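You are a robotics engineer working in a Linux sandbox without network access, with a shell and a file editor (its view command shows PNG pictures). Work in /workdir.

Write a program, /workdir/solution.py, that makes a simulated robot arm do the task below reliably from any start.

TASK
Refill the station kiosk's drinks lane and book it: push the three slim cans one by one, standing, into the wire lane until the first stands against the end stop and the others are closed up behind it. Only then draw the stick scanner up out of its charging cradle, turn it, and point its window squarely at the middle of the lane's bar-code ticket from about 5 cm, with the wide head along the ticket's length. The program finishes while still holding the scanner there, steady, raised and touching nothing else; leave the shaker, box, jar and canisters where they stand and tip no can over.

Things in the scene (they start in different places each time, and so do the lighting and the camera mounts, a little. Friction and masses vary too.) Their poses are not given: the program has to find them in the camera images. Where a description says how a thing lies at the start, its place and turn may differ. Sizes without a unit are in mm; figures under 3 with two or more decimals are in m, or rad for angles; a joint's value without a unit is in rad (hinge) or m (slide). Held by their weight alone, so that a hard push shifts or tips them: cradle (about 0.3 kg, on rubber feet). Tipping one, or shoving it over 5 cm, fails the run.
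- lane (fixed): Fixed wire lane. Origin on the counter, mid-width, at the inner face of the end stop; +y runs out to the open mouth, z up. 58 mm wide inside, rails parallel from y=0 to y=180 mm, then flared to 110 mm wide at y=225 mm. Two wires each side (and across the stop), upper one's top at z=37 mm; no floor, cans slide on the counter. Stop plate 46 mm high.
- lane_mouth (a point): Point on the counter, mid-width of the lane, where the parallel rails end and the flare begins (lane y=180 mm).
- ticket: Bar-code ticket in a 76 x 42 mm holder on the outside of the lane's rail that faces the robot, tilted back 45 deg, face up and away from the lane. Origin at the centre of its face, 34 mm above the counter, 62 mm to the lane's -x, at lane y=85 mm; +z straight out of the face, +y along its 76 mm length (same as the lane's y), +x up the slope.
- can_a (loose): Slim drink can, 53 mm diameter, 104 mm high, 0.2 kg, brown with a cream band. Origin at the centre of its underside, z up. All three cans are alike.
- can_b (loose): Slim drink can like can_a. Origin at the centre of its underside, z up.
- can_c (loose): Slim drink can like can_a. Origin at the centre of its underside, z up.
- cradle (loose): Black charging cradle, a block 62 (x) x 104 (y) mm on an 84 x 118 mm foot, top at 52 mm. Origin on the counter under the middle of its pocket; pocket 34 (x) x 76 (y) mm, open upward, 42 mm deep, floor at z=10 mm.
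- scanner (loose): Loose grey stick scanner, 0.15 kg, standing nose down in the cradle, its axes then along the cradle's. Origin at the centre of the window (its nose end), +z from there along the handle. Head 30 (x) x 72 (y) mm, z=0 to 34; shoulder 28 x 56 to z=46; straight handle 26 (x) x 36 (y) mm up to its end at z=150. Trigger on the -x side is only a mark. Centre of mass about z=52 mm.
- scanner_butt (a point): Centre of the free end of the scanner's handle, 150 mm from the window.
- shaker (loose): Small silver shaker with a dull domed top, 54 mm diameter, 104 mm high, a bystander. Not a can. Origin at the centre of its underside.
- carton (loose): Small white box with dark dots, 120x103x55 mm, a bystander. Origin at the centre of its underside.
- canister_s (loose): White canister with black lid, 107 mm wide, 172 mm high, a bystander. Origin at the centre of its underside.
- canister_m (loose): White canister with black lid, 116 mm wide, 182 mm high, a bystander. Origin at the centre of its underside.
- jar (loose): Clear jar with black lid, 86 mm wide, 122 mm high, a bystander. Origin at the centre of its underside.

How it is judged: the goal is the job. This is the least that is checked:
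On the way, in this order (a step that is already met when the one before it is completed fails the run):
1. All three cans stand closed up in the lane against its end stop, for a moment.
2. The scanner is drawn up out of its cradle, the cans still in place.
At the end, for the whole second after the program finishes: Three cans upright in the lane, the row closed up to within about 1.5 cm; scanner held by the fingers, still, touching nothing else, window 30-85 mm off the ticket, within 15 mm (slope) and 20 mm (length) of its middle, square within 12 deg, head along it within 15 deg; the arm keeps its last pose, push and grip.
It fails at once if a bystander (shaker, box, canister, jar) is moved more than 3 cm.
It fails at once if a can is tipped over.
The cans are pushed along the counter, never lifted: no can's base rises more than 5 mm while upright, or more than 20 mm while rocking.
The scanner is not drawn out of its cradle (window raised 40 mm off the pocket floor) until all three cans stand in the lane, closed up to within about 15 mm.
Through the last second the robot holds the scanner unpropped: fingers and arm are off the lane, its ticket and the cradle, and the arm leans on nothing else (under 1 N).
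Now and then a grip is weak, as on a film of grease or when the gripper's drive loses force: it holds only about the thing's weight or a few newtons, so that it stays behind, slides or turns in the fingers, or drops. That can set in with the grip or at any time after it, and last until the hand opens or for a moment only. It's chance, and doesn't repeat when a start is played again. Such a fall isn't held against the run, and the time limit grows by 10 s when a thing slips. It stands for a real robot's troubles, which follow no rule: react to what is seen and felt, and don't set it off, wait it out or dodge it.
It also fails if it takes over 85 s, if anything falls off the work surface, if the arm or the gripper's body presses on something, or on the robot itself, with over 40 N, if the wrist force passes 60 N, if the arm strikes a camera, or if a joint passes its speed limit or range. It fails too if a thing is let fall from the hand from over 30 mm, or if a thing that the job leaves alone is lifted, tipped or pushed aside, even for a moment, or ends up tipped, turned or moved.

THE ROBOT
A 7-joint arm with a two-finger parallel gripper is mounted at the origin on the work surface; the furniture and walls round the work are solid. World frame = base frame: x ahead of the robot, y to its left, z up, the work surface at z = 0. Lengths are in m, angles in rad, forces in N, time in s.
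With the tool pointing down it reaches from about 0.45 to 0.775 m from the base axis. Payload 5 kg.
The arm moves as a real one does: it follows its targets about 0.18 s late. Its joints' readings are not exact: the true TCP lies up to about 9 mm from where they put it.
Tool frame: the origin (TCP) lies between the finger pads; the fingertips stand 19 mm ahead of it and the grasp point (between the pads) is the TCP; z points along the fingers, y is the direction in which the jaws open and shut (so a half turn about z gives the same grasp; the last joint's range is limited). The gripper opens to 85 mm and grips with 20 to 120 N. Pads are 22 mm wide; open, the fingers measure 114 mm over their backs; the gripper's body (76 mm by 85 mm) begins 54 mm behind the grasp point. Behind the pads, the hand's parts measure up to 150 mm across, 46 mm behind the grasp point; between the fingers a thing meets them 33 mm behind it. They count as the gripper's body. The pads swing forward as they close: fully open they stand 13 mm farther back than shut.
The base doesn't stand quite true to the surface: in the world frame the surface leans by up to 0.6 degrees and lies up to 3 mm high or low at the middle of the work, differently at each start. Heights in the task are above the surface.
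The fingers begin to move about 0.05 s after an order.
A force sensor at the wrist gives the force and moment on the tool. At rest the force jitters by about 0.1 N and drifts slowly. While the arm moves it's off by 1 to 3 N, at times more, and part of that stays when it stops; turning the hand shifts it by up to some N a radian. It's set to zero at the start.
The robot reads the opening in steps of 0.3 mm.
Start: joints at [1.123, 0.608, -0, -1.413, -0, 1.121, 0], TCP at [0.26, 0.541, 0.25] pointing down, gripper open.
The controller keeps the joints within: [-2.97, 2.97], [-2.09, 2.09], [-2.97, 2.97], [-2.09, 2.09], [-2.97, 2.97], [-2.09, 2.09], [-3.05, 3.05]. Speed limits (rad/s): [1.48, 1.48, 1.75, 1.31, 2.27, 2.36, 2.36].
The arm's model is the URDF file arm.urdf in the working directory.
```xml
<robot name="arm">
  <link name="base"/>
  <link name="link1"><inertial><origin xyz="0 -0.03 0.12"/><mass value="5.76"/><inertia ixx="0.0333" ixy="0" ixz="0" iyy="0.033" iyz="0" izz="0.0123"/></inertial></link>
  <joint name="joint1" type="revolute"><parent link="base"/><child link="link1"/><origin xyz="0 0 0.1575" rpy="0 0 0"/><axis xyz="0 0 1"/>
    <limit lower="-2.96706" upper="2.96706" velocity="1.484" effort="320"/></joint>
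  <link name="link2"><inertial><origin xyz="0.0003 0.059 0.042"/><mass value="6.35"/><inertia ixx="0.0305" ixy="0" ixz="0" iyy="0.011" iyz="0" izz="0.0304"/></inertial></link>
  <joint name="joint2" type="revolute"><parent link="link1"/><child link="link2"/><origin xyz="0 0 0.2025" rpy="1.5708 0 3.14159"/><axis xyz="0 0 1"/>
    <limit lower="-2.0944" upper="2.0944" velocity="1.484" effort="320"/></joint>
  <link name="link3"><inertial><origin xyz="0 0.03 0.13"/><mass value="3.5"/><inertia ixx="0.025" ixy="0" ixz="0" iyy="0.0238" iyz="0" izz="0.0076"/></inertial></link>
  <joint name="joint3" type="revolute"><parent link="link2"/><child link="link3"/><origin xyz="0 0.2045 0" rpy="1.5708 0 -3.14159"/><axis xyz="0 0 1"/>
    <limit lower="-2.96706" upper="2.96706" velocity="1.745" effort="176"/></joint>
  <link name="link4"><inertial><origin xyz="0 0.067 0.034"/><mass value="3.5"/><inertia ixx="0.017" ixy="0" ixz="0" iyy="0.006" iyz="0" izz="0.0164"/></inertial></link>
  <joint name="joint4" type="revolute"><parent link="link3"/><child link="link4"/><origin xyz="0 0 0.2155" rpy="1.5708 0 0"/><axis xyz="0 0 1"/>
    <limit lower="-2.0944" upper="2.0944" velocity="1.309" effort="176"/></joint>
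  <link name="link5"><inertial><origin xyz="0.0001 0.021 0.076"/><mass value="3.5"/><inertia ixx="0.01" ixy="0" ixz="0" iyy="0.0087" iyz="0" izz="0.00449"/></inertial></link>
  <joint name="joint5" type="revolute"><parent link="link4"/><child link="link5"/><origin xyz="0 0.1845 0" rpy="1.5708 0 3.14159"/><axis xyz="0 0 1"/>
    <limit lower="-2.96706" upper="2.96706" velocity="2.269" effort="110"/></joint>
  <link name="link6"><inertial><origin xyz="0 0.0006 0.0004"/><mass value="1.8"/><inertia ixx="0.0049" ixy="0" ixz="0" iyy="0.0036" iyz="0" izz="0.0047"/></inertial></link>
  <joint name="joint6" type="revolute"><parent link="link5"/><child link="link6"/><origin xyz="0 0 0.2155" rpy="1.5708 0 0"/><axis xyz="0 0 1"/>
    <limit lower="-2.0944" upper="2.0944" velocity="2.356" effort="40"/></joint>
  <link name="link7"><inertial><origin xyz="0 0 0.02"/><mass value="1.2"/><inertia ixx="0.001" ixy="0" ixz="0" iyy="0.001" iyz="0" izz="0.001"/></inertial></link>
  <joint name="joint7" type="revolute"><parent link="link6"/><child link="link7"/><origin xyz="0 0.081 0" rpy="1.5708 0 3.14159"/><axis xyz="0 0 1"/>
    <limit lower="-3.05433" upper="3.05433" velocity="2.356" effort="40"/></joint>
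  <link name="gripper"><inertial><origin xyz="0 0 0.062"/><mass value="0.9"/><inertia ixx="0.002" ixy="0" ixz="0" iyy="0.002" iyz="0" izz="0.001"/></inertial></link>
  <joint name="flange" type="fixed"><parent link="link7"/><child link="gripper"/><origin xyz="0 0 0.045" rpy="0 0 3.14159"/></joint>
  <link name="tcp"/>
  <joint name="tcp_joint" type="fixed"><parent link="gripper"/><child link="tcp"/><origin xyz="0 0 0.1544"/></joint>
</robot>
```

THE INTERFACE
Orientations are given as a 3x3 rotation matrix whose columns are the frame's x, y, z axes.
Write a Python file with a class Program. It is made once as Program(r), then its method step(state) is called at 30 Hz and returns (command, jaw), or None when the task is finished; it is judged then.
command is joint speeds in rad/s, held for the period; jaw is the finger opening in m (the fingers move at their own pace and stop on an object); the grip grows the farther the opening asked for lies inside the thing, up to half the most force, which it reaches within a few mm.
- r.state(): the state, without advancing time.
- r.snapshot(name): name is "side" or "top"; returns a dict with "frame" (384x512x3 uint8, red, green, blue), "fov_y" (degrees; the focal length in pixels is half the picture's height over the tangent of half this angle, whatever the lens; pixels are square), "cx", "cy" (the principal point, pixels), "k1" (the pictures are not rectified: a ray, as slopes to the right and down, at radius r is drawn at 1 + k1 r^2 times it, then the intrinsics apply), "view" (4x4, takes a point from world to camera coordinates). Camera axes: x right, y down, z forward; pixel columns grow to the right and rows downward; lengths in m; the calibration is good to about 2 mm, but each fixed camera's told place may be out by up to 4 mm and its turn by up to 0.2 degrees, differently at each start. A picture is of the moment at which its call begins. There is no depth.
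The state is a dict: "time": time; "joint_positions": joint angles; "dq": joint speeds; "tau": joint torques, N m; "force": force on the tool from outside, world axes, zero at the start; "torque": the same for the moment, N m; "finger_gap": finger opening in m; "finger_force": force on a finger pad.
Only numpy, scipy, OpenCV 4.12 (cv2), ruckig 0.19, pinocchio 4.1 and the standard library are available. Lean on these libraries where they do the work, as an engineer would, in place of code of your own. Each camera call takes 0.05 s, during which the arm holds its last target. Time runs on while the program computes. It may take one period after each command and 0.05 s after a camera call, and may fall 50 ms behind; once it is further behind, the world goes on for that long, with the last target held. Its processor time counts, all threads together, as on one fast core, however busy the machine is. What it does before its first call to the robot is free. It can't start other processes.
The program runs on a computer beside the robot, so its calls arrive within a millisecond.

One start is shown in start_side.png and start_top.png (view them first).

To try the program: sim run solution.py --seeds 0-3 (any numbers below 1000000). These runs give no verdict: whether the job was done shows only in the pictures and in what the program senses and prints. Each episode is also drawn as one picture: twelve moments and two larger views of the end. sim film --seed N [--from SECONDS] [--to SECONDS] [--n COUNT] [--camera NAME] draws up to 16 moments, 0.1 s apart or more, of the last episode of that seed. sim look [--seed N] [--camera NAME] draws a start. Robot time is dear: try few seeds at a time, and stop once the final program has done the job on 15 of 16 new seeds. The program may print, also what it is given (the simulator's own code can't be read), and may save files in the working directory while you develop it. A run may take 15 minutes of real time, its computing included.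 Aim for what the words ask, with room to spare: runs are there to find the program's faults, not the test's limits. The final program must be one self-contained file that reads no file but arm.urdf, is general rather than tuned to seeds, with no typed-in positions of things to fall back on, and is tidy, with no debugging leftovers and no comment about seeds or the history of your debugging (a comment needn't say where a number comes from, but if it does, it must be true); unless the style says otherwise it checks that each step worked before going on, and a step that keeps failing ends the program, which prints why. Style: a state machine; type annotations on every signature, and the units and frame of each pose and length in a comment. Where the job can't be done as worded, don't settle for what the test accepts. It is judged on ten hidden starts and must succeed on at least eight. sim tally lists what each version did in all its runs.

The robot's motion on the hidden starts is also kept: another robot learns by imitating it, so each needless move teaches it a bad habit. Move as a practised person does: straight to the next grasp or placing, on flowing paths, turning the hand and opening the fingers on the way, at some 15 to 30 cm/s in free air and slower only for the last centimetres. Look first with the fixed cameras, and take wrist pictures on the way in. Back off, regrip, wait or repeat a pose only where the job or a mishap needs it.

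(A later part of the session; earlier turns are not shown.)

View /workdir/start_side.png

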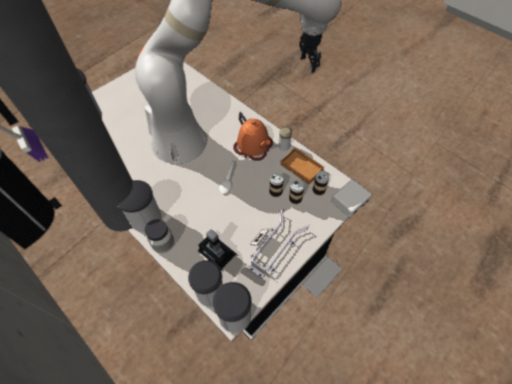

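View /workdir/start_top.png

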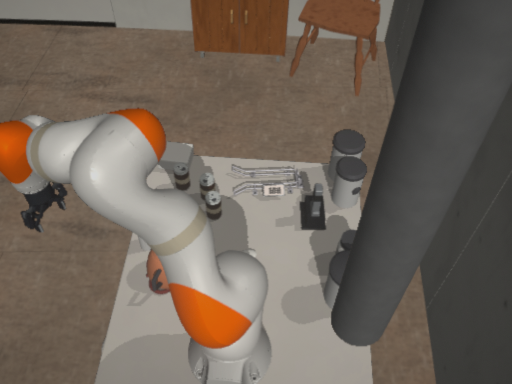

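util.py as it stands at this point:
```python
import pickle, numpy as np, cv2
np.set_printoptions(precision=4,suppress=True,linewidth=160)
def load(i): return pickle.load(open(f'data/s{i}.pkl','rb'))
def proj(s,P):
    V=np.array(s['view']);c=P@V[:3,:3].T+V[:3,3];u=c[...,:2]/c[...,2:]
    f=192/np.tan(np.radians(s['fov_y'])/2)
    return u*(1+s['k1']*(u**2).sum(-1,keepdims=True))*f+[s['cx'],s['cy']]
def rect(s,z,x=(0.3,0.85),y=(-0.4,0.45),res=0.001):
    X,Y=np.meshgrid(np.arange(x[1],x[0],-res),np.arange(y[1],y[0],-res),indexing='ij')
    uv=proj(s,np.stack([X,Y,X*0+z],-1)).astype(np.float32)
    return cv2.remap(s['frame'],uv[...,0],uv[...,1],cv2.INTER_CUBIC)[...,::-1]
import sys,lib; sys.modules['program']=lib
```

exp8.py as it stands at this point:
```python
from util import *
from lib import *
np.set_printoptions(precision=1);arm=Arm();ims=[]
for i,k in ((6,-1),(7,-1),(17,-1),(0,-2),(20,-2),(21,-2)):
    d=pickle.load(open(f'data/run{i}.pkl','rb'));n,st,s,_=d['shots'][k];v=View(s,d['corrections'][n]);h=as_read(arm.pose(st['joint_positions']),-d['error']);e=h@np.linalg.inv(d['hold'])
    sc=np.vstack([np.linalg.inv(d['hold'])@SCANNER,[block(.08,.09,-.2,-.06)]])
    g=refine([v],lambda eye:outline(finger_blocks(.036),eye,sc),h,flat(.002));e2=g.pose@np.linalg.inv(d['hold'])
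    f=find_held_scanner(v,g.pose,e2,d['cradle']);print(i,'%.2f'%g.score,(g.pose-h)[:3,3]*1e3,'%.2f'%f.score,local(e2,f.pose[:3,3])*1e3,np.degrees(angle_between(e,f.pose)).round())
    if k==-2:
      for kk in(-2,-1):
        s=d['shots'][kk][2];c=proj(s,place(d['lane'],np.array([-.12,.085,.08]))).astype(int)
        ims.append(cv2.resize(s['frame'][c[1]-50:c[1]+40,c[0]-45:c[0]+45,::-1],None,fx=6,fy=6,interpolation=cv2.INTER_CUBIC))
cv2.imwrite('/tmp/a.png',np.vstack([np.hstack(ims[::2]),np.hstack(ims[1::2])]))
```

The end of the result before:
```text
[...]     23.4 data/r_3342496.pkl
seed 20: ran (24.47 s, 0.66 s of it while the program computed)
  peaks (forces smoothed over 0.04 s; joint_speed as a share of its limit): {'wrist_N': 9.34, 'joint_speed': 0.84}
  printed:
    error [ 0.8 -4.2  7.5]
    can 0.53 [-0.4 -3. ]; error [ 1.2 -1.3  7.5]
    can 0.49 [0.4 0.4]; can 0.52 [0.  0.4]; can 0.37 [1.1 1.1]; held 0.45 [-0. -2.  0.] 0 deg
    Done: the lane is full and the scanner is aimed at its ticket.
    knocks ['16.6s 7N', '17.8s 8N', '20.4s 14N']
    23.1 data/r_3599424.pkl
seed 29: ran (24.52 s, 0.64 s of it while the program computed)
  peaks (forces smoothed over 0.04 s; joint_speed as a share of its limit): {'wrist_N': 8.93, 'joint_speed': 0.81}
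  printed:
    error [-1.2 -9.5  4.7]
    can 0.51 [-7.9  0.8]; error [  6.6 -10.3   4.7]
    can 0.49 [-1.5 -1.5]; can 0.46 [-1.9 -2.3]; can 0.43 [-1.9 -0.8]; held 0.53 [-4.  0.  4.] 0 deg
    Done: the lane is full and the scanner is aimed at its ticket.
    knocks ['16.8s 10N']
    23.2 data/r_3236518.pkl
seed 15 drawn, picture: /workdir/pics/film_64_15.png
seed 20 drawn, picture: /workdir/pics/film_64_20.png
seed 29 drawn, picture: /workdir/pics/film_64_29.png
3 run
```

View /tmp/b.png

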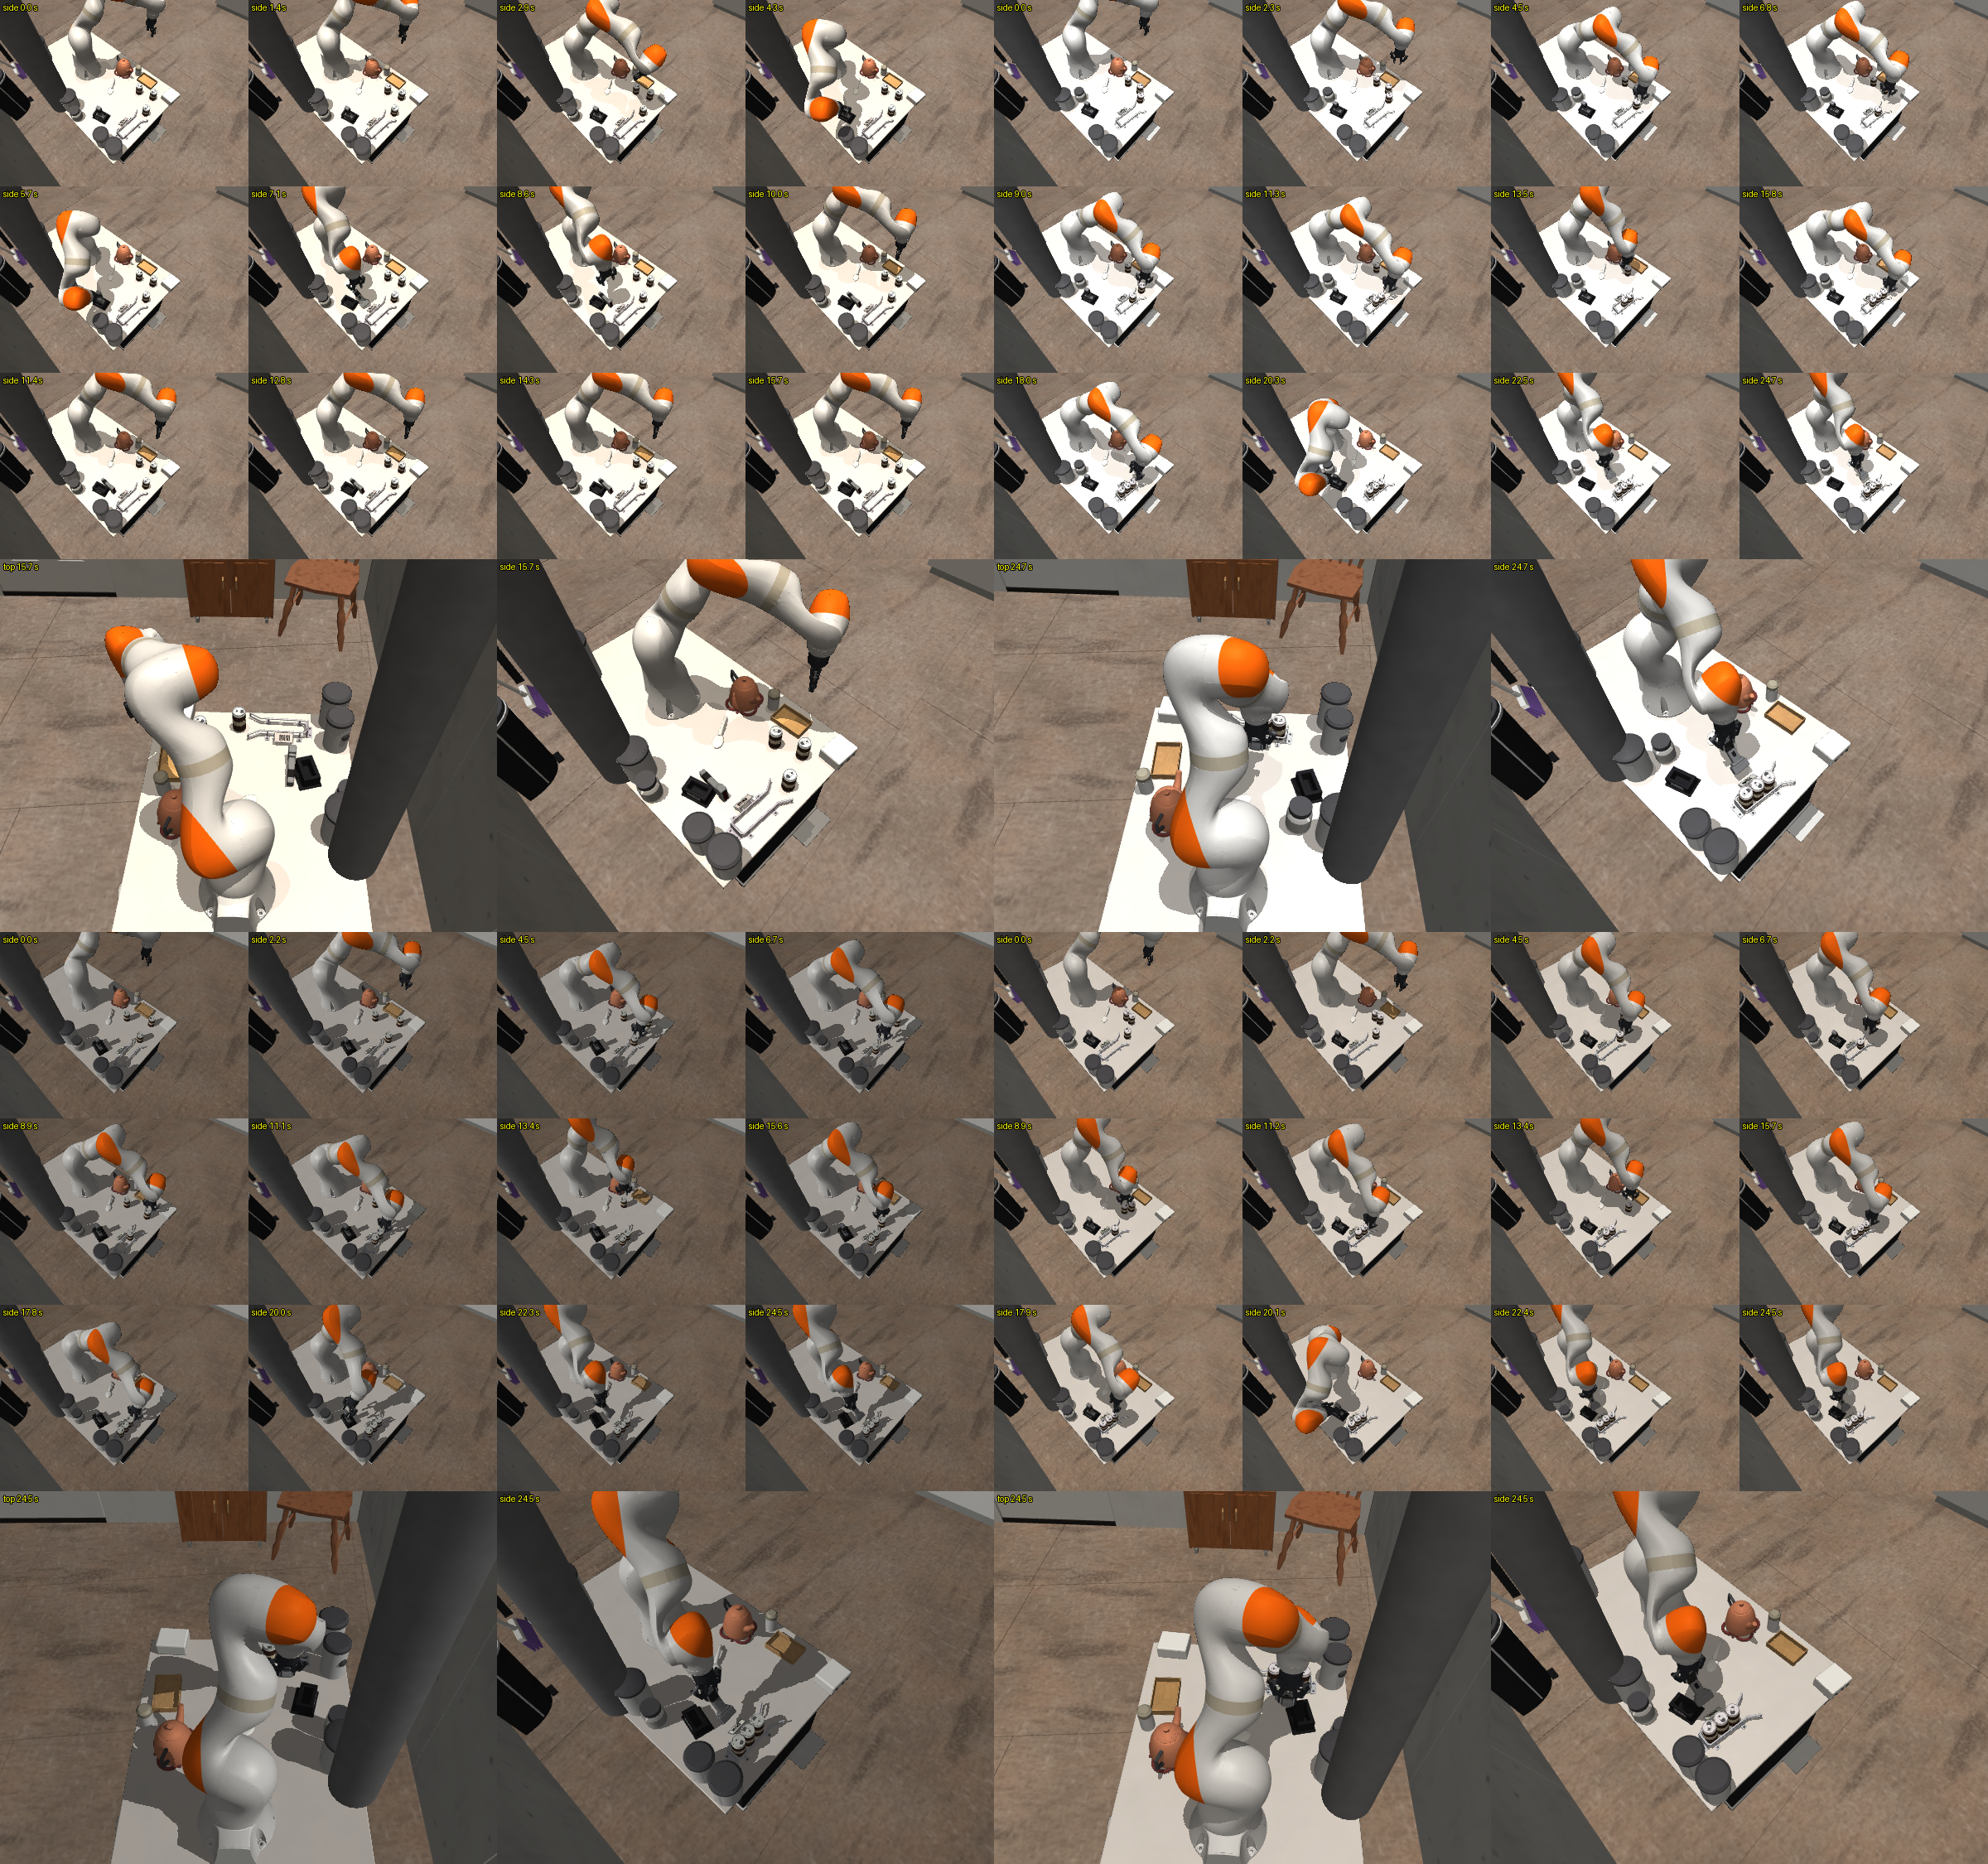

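```bash
cd /workdir; python - <<'E'
from util import *
from lib import *
arm=Arm();ims=[]
for i in(15,20,29):
    d=pickle.load(open(f'data/run{i}.pkl','rb'));L=d['log'][:-1];t=np.array([l[0]['time'] for l in L]);V=np.array([l[2][0] for l in L])/arm.model.velocityLimit
    print([(round(t[k],1),int(abs(V[k]).argmax())+1,round(abs(V[k]).max(),2)) for k in range(len(t)) if abs(V[k]).max()>.6 and abs(V[k]).max()==abs(V[max(0,k-8):k+8]).max()])
    P=np.array([arm.pose(l[0]['joint_positions'])[:3,3] for l in L]);s=np.linalg.norm(np.gradient(P,t,axis=0),axis=1)
    im=np.full((300,1700,3),255,np.uint8)
    for y,c in((s*800,(0,0,0)),(abs(V).max(1)*280,(0,0,255)),(P[:,2]*1000,(255,0,0))): cv2.polylines(im,[np.c_[t*70,295-y].astype(np.int32)],False,c)
    ims.append(im)
cv2.imwrite('/tmp/a.png',np.vstack(ims))
E
cat src/3_plan.py; sed -n '/def push/,$p' src/4_prog.py | head -0; awk 'length>110{print FILENAME":"FNR": "length}' src/[1234]*.py
```

View /tmp/a.png

```text
[(np.float64(3.9), 7, np.float64(0.85)), (np.float64(4.0), 7, np.float64(0.85)), (np.float64(4.0), 7, np.float64(0.85)), (np.float64(4.0), 7, np.float64(0.85)), (np.float64(8.8), 7, np.float64(0.81)), (np.float64(14.8), 7, np.float64(0.85)), (np.float64(14.9), 7, np.float64(0.85)), (np.float64(14.9), 7, np.float64(0.85)), (np.float64(14.9), 7, np.float64(0.85))]
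[(np.float64(15.5), 7, np.float64(0.85)), (np.float64(15.6), 7, np.float64(0.85)), (np.float64(15.6), 7, np.float64(0.85)), (np.float64(15.8), 7, np.float64(0.85))]
[(np.float64(8.4), 7, np.float64(0.66)), (np.float64(9.7), 7, np.float64(0.85)), (np.float64(9.7), 7, np.float64(0.85)), (np.float64(14.8), 7, np.float64(0.7))]
# ---------------------------------------------------------------- paths

FREE_SPEED, CARRY_SPEED, NEAR_SPEED, PUSH_SPEED = 0.28, 0.20, 0.16, 0.13  # m/s
LANE_SPEED, TOUCH_SPEED, FEEL_SPEED = 0.08, 0.05, 0.010  # m/s
TURN_SPEED = 1.4  # rad/s, of the hand and of the elbow's swing
JOINT_SHARE = 0.7  # of the joints' speed limits
BLEND_STEPS = 13  # periods over which corners and changes of speed are rounded


class Waypoint(NamedTuple):
    pose: Array  # of the tool, m, counter frame
    jaw: float  # m
    speed: float  # m/s on the way here
    swing: float = 0.0  # rad, joint 3


def blend(route: Sequence[Waypoint]) -> list[Waypoint]:
    """One waypoint per period, flowing along a route from rest to rest."""
    poses, jaws, speeds, swings = map(np.array, zip(*route))
    turns = Rotation.from_matrix(poses[:, :3, :3])
    legs = np.max([np.linalg.norm(np.diff(poses[:, :3, 3], axis=0), axis=1) / speeds[1:],
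                   (turns[:-1].inv() * turns[1:]).magnitude() / TURN_SPEED,
                   np.abs(np.diff(swings)) / TURN_SPEED], axis=0)  # s
    arrivals = np.r_[0, np.cumsum(legs + 1e-4)]  # s
    lead = BLEND_STEPS // 2 * PERIOD  # s
    times = np.clip(np.arange(PERIOD - lead, arrivals[-1] + lead + PERIOD, PERIOD), 0, arrivals[-1])
    quaternions = Slerp(arrivals, turns)(times).as_quat()
    quaternions[1:] *= np.cumprod(np.sign((quaternions[1:] * quaternions[:-1]).sum(axis=1)))[:, None]
    values = [np.interp(times, arrivals, column) for column in (*poses[:, :3, 3].T, jaws, speeds, swings)]
    window = np.hanning(BLEND_STEPS + 2)[1:-1]
    smooth = convolve1d(np.c_[quaternions, np.transpose(values)], window / window.sum(), axis=0,
                        mode="nearest")
    poses = shift(smooth[:, 4:7]) @ turn(Rotation.from_quat(smooth[:, :4]).as_rotvec())
    return [Waypoint(pose, *rest) for pose, rest in zip(poses, smooth[:, 7:])]


def as_read(pose: Array, error: Array) -> Array:
    """A tool pose, or a stack (m, counter frame), as the joint readings give it (m, base frame).

    error: of the readings (m; outward from the robot, to its left and up, as it turns with the arm).
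    """
    azimuth = np.arctan2(pose[..., 1, 3], pose[..., 0, 3])
    return shift(planar(0, 0, azimuth)[..., :3, :3] @ error) @ pose


def posture(arm: Arm, pose: Array, swing: float) -> Array:
    """Elbow-up joint angles (rad) for a tool pose (m, base frame) and joint 3 (rad)."""
    wrist = place(pose, -WRIST_LENGTH * Z)
    q = np.array([np.arctan2(wrist[1], wrist[0]), 0.6, 0, -1.5, 0, 1.0, 0])
    twist = arm.pose(q)[:3, :3].T @ pose[:3, :3]
    q[6] = np.arctan2(twist[1, 0] - twist[0, 1], twist[0, 0] + twist[1, 1])
    q = arm.solve(pose, swing, q)
    q[6] = (q[6] + np.pi) % (2 * np.pi) - np.pi
    return q


def transit(arm: Arm, start: Waypoint, goal: Waypoint) -> list[Waypoint]:
    """A low arch through free air. The joints turn evenly, which keeps them within their ranges."""
    first, last = (posture(arm, end.pose, end.swing) for end in (start, goal))
    shares = np.linspace(0, 1, 13)[1:]
    least_time = np.max(np.abs(last - first) / arm.model.velocityLimit) / JOINT_SHARE / len(shares)  # s
    low, high = sorted((start.pose[2, 3], goal.pose[2, 3]))  # m, counter z
    route = [start]
    for share in shares:
        q = first + share * (last - first)
        pose = arm.pose(q)
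        from_high = share if start.pose[2, 3] > goal.pose[2, 3] else 1 - share
        pose[2, 3] = high - (high - low) * from_high ** 2 + 0.012 * np.sin(np.pi * share)
        length = np.linalg.norm(pose[:3, 3] - route[-1].pose[:3, 3])  # m
        route.append(Waypoint(pose, goal.jaw, min(goal.speed, (length + 1e-6) / (least_time + 1e-6)), q[2]))
    return route[1:]


# ---------------------------------------------------------------- pushing

ROW_END_Y = (2 * CAN_COUNT - 1) * CAN_RADIUS  # m, lane y of the last can of the closed-up row
GATE_Y = 0.195  # m, lane y from which a can runs straight down the middle
STOOP_LENGTH = 0.07  # m of a can's way, before the gate, over which the fork stoops
FORK_GAP = 0.038  # m
RUN_UP = 0.012  # m behind its can that the fork comes down
EASY_RADIUS = 0.04  # m; in much tighter turns a can may roll out of the fork
SEATING = 0.020  # m of straight push in which a can settles into the fork
CLEAR_HEIGHT = CAN_HEIGHT + 0.044  # m, counter z of the TCP when passing over cans
WRIST_LENGTH = 0.2804  # m from the wrist's centre to the TCP
SHOULDER = 0.36 * Z  # m, base frame
LEAST_REACH = 0.420  # m from shoulder to wrist with the elbow near its limit


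def fork(centre: Array, heading: ArrayLike, stoop: ArrayLike) -> tuple[Array, Array]:
    """Tool pose (m, counter frame) and gap (m) with which both fingertips touch a can from behind.

    centre: of the can (m, counter frame); heading: of the push (rad). All may be stacks.
    stoop 0 is upright, with the knuckles above the cans, which fits between close neighbours.
    stoop 1 leans back, with a narrower fork just above the rails, to move a row without tipping it.
    """
    lean = np.interp(stoop, [0, 0.45], [0, 0.28])  # rad
    height = np.interp(stoop, [0.65, 1], [0.070, 0.052])  # m, counter z of the touch
    gap = np.interp(stoop, [0.45, 0.85], [FORK_GAP, 0.028])  # m
    behind = np.sqrt(CAN_RADIUS ** 2 - (gap / 2) ** 2)  # m from the can's axis
    touch = shift(np.multiply.outer(height, Z) - np.multiply.outer(behind, X))
    to_tcp = shift(PAD_HALF_WIDTH * X - np.multiply.outer(fingertip(gap), Z))
    pitch = turn(np.multiply.outer(np.pi - lean, Y))
    return planar(centre[..., 0], centre[..., 1], heading) @ touch @ pitch @ to_tcp, gap


class Push(NamedTuple):
    centres: Array  # (n, 3), m, counter frame: the can's way to the gate, preceded by the run-up
    poses: Array  # (n, 4, 4), of the tool, m, counter frame
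    gaps: Array  # (n,), m


def push_curves(can: Array, lane: Array) -> tuple[Array, Array, Array]:
    """Bezier curves from a can to the gate of the lane (both m, counter frame), one per row.

    Returns the can's centres (m, counter frame), the headings (rad) and the way left to go (m).
    """
    gate = place(lane, GATE_Y * Y)
    span = np.linalg.norm(gate - can)  # m
    angle, lead_out, lead_in = mesh(np.radians(np.arange(-170, 171, 10)), [0.2, 0.4, 0.7],
                                    [0.2, 0.4, 0.65, 1.0])
    setting_out = (lane @ planar(0, 0, angle - np.pi / 2))[:, :3, 0]
    seated = can + min(SEATING, 0.15 * span) * setting_out
    controls = np.stack(np.broadcast_arrays(seated, seated + span * lead_out[:, None] * setting_out,
                                            gate + span * lead_in[:, None] * lane[:3, 1], gate), axis=1)
    t = np.linspace(0, 1, 25)
    centres = np.c_[(1 - t) ** 3, 3 * t * (1 - t) ** 2, 3 * t ** 2 * (1 - t), t ** 3] @ controls
    centres = np.hstack([can - np.array([[RUN_UP], [0]]) * setting_out[:, None], centres])
    t = np.r_[0, 0, t]
    tangents = np.c_[(1 - t) ** 2, 2 * t * (1 - t), t ** 2] @ np.diff(controls, axis=1)
    gone = np.cumsum(np.linalg.norm(np.diff(centres, axis=1, prepend=centres[:, :1]), axis=-1), axis=1)
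    return centres, np.unwrap(np.arctan2(tangents[..., 1], tangents[..., 0])), gone[:, -1:] - gone


def crowding(room: Array, wanted: ArrayLike) -> Array:
    """Cost (m of detour) of each row's worst shortfall from the wanted room (m)."""
    shortfall = np.maximum(wanted - room, 0).reshape(len(room), -1).max(axis=1)
    return 0.1 * (shortfall / 0.01) ** 2


def rail_distance(points: Array) -> Array:
    """Level distance (m) from points (m, lane frame) to the nearer rail."""
    y = np.linspace(0, FLARE_Y, 26)
    x = np.interp(y, [MOUTH_Y, FLARE_Y], [WIRE_X, FLARE_X])
    return np.hypot(np.abs(points[..., :1]) - x, points[..., 1:2] - y).min(axis=-1)


def within_twist(poses: Array) -> Array:
    """Whether the last joint can follow each run of downward tool poses (m, counter frame)."""
    twists = np.angle((poses[..., 0, 0] + 1j * poses[..., 1, 0]) / (poses[..., 0, 3] + 1j * poses[..., 1, 3]))
    return (np.abs(np.unwrap(twists)) < 2.9).all(axis=-1)


def plan_pushes(cans: Sequence[Array], lane: Array, carton: Array, error: Array) -> list[Push]:
    """The shortest roomy way of bringing the cans in, in order; empty if there is none.

    cans: centres; lane, carton: poses (all m, counter frame). error: see `as_read`.
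    """
    knuckles = np.vstack([place(box, CUBE) for box in finger_blocks(FORK_GAP)])  # m, tool frame
    options, own_cost, cost_of = [], [], {}
    for index, can in enumerate(cans):
        centres, headings, to_go = push_curves(can, lane)
        poses, gaps = fork(centres.reshape(-1, 3), headings.ravel(), 1 - to_go.ravel() / STOOP_LENGTH)
        poses, gaps = poses.reshape(*to_go.shape, 4, 4), gaps.reshape(to_go.shape)
        wrists = (as_read(poses, error) @ shift(-WRIST_LENGTH * Z))[..., :3, 3]  # m, base frame
        in_lane = local(lane, centres)
        rail_room = rail_distance(in_lane) - np.minimum(rail_distance(in_lane * Y), CAN_RADIUS + 0.020)
        usable = ((np.linalg.norm(wrists - SHOULDER, axis=-1) > LEAST_REACH) & (rail_room > -0.012)).all(axis=1)
        bends = np.abs(np.diff(headings)) / (1e-6 - np.diff(to_go))  # rad/m
        usable &= within_twist(poses) | within_twist(poses @ HALF_TURN)
        if not usable.any():
            return []
        cost = (to_go[:, 0] + 0.02 * np.abs(np.diff(headings)).sum(axis=1)
                + 0.05 * (bends.max(axis=1) * EASY_RADIUS) ** 2
                + crowding(rail_room, -0.003)
                + crowding(block_distance(carton @ CARTON, centres), CAN_RADIUS + 0.025))
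        centres, poses, gaps = centres[usable], poses[usable], gaps[usable]
        options.append((centres, poses, gaps))
        own_cost.append(cost[usable])
        x, y, z = np.moveaxis(poses[..., :3, :3] @ knuckles.T + poses[..., :3, 3:], -2, 0)
        for other in set(range(len(cans))) - {index}:
            beside = np.hypot(x - cans[other][0], y - cans[other][1]) - CAN_RADIUS
            between = np.linalg.norm(centres - cans[other], axis=-1) - 2 * CAN_RADIUS
            hand_room = np.maximum(beside, 2.5 * (z - CAN_HEIGHT))  # m; less will do above a can
            cost_of[index, other] = 3 * crowding(hand_room, 0.017) + crowding(between, 0.020)

    def costs(order: Sequence[int]) -> list[Array]:
        return [own_cost[can] + sum(cost_of[can, other] for other in order[rank + 1:])
                for rank, can in enumerate(order)]

    order = min(itertools.permutations(range(len(cans))), key=lambda o: sum(c.min() for c in costs(o)))
    return [Push(*(table[cost.argmin()] for table in options[can]))
            for can, cost in zip(order, costs(order))]


def straight_push(can: Array, lane: Array) -> Push:
    """The run-up to a can (centre) that is already in the lane (pose; both m, counter frame)."""
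    centres = place(lane, np.outer(local(lane, can)[1] + np.array([RUN_UP, RUN_UP / 2]), Y))
    return Push(centres, *fork(centres, np.arctan2(-lane[1, 1], -lane[0, 1]), np.ones(2)))


def overhead(pose: Array) -> Array:
    """A tool pose (m, counter frame) moved straight up to pass over the cans."""
    return shift(max(CLEAR_HEIGHT - pose[2, 3], 0) * Z) @ pose


# ---------------------------------------------------------------- scanning

AIMED = TICKET @ shift(0.050 * Z)  # pose of the aimed scanner in the lane frame, m
SET_ASIDE = planar(-0.115, 0.20, np.pi / 3)  # pose in the lane frame, m, where it is stood for a new grip
GRIP_Z = 0.116  # m, scanner z at which the pads cross the handle
LONGEST_HANG = 0.168  # m from the TCP to the window when the handle has slid to its very end
OPEN_JAW = 0.070  # m
DRAW_HEIGHT = 0.085  # m straight up, which clears the pocket even if the handle slides
LEAST_AZIMUTH = -0.55  # rad, joint 1: the elbow stays over the counter, off the pillar on the right


class Grasp(NamedTuple):
    scanner: Array  # pose, m, counter frame, with +x on the side to which the hand leans
    hold: Array  # pose of the tool in the scanner frame, m
    swing: float  # rad, joint 3
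    opening: float  # m between the fingers on the way in


def easiest_posture(arm: Arm, pose: Array, start: Array) -> tuple[float, Array]:
    """Effort (rad; infinite if out of reach) and joint angles (rad) for a tool pose (m, base frame)."""
    if np.linalg.norm(place(pose, -WRIST_LENGTH * Z) - SHOULDER) < LEAST_REACH:
        return np.inf, start
    options = [(np.inf, start)]
    for swing in (0.0, -0.3, -0.6, -0.9, -1.2, 0.3):
        q = posture(arm, pose, swing)
        if arm.margin(q) > 0.04 and q[0] > LEAST_AZIMUTH and np.allclose(arm.pose(q), pose, atol=1e-3):
            strain = 0.3 * abs(swing) + 8 * max(0.12 - arm.margin(q), 0)
            options.append((float(np.linalg.norm(q - start)) + strain, q))
    return min(options, key=lambda option: option[0])


def plan_grasp(arm: Arm, q: Array, scanner: Array, lane: Array, cradle: Array,
               error: Array) -> Grasp | None:
    """The grip across the handle with which the arm most easily takes and then aims the scanner.

    q: present joints (rad). scanner, lane, cradle: poses (m, counter frame). error: see `as_read`.
    """
    # opening: m; slants: rad off the handle; floors: m, least counter z of the fingertips
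    if scanner[2, 2] > 0.9:  # it stands
        opening, slants, floors = OPEN_JAW, np.radians([35, 40, 45, 50, 55]), [0.0]
    else:
        opening, slants, floors = 0.052, np.radians([45, 60, 75, 90, 100]), [0.005, 0.013]
    hand = np.vstack([place(box, CUBE) for box in (*finger_blocks(opening), HAND_BODY)])  # m, tool frame
    tips = np.vstack([place(box, CUBE) for box in finger_blocks(HANDLE_WIDTH)])  # m, tool frame
    obstacles = np.vstack([lane @ FULL_LANE, cradle @ CRADLE])
    options: list[tuple[float, Grasp | None]] = [(1e3, None)]
    for side, slant, floor, flip in itertools.product((0, np.pi), slants, floors, (0, np.pi)):
        turned = scanner @ planar(0, 0, side)
        hold = shift(GRIP_Z * Z) @ turn((np.pi + slant) * Y) @ planar(0, 0, flip)
        steepness = -(turned @ hold)[2, 2]
        if steepness < 0.55:  # any flatter, the hand would not pass over the jar and canisters
            continue
        too_low = floor - place(turned @ hold, tips)[:, 2].min()  # m, counter z
        hold = hold @ shift(-max(0.004, too_low / steepness) * Z)
        room = min(block_distance(box, place(turned @ hold, hand)).min() for box in obstacles)  # m
        to_take, taking = easiest_posture(arm, as_read(turned @ hold, error), q)
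        if room > 0 and np.isfinite(to_take):
            to_aim, _ = easiest_posture(arm, as_read(lane @ AIMED @ hold, error), taking)
            effort = to_take + to_aim + 200 * max(0.015 - room, 0) + 30 * max(0.64 - steepness, 0)
            options.append((effort, Grasp(turned, hold, taking[2], opening)))
    return min(options, key=lambda option: option[0])[1]


src/2_vision.py:354: 116
src/3_plan.py:167: 112
```

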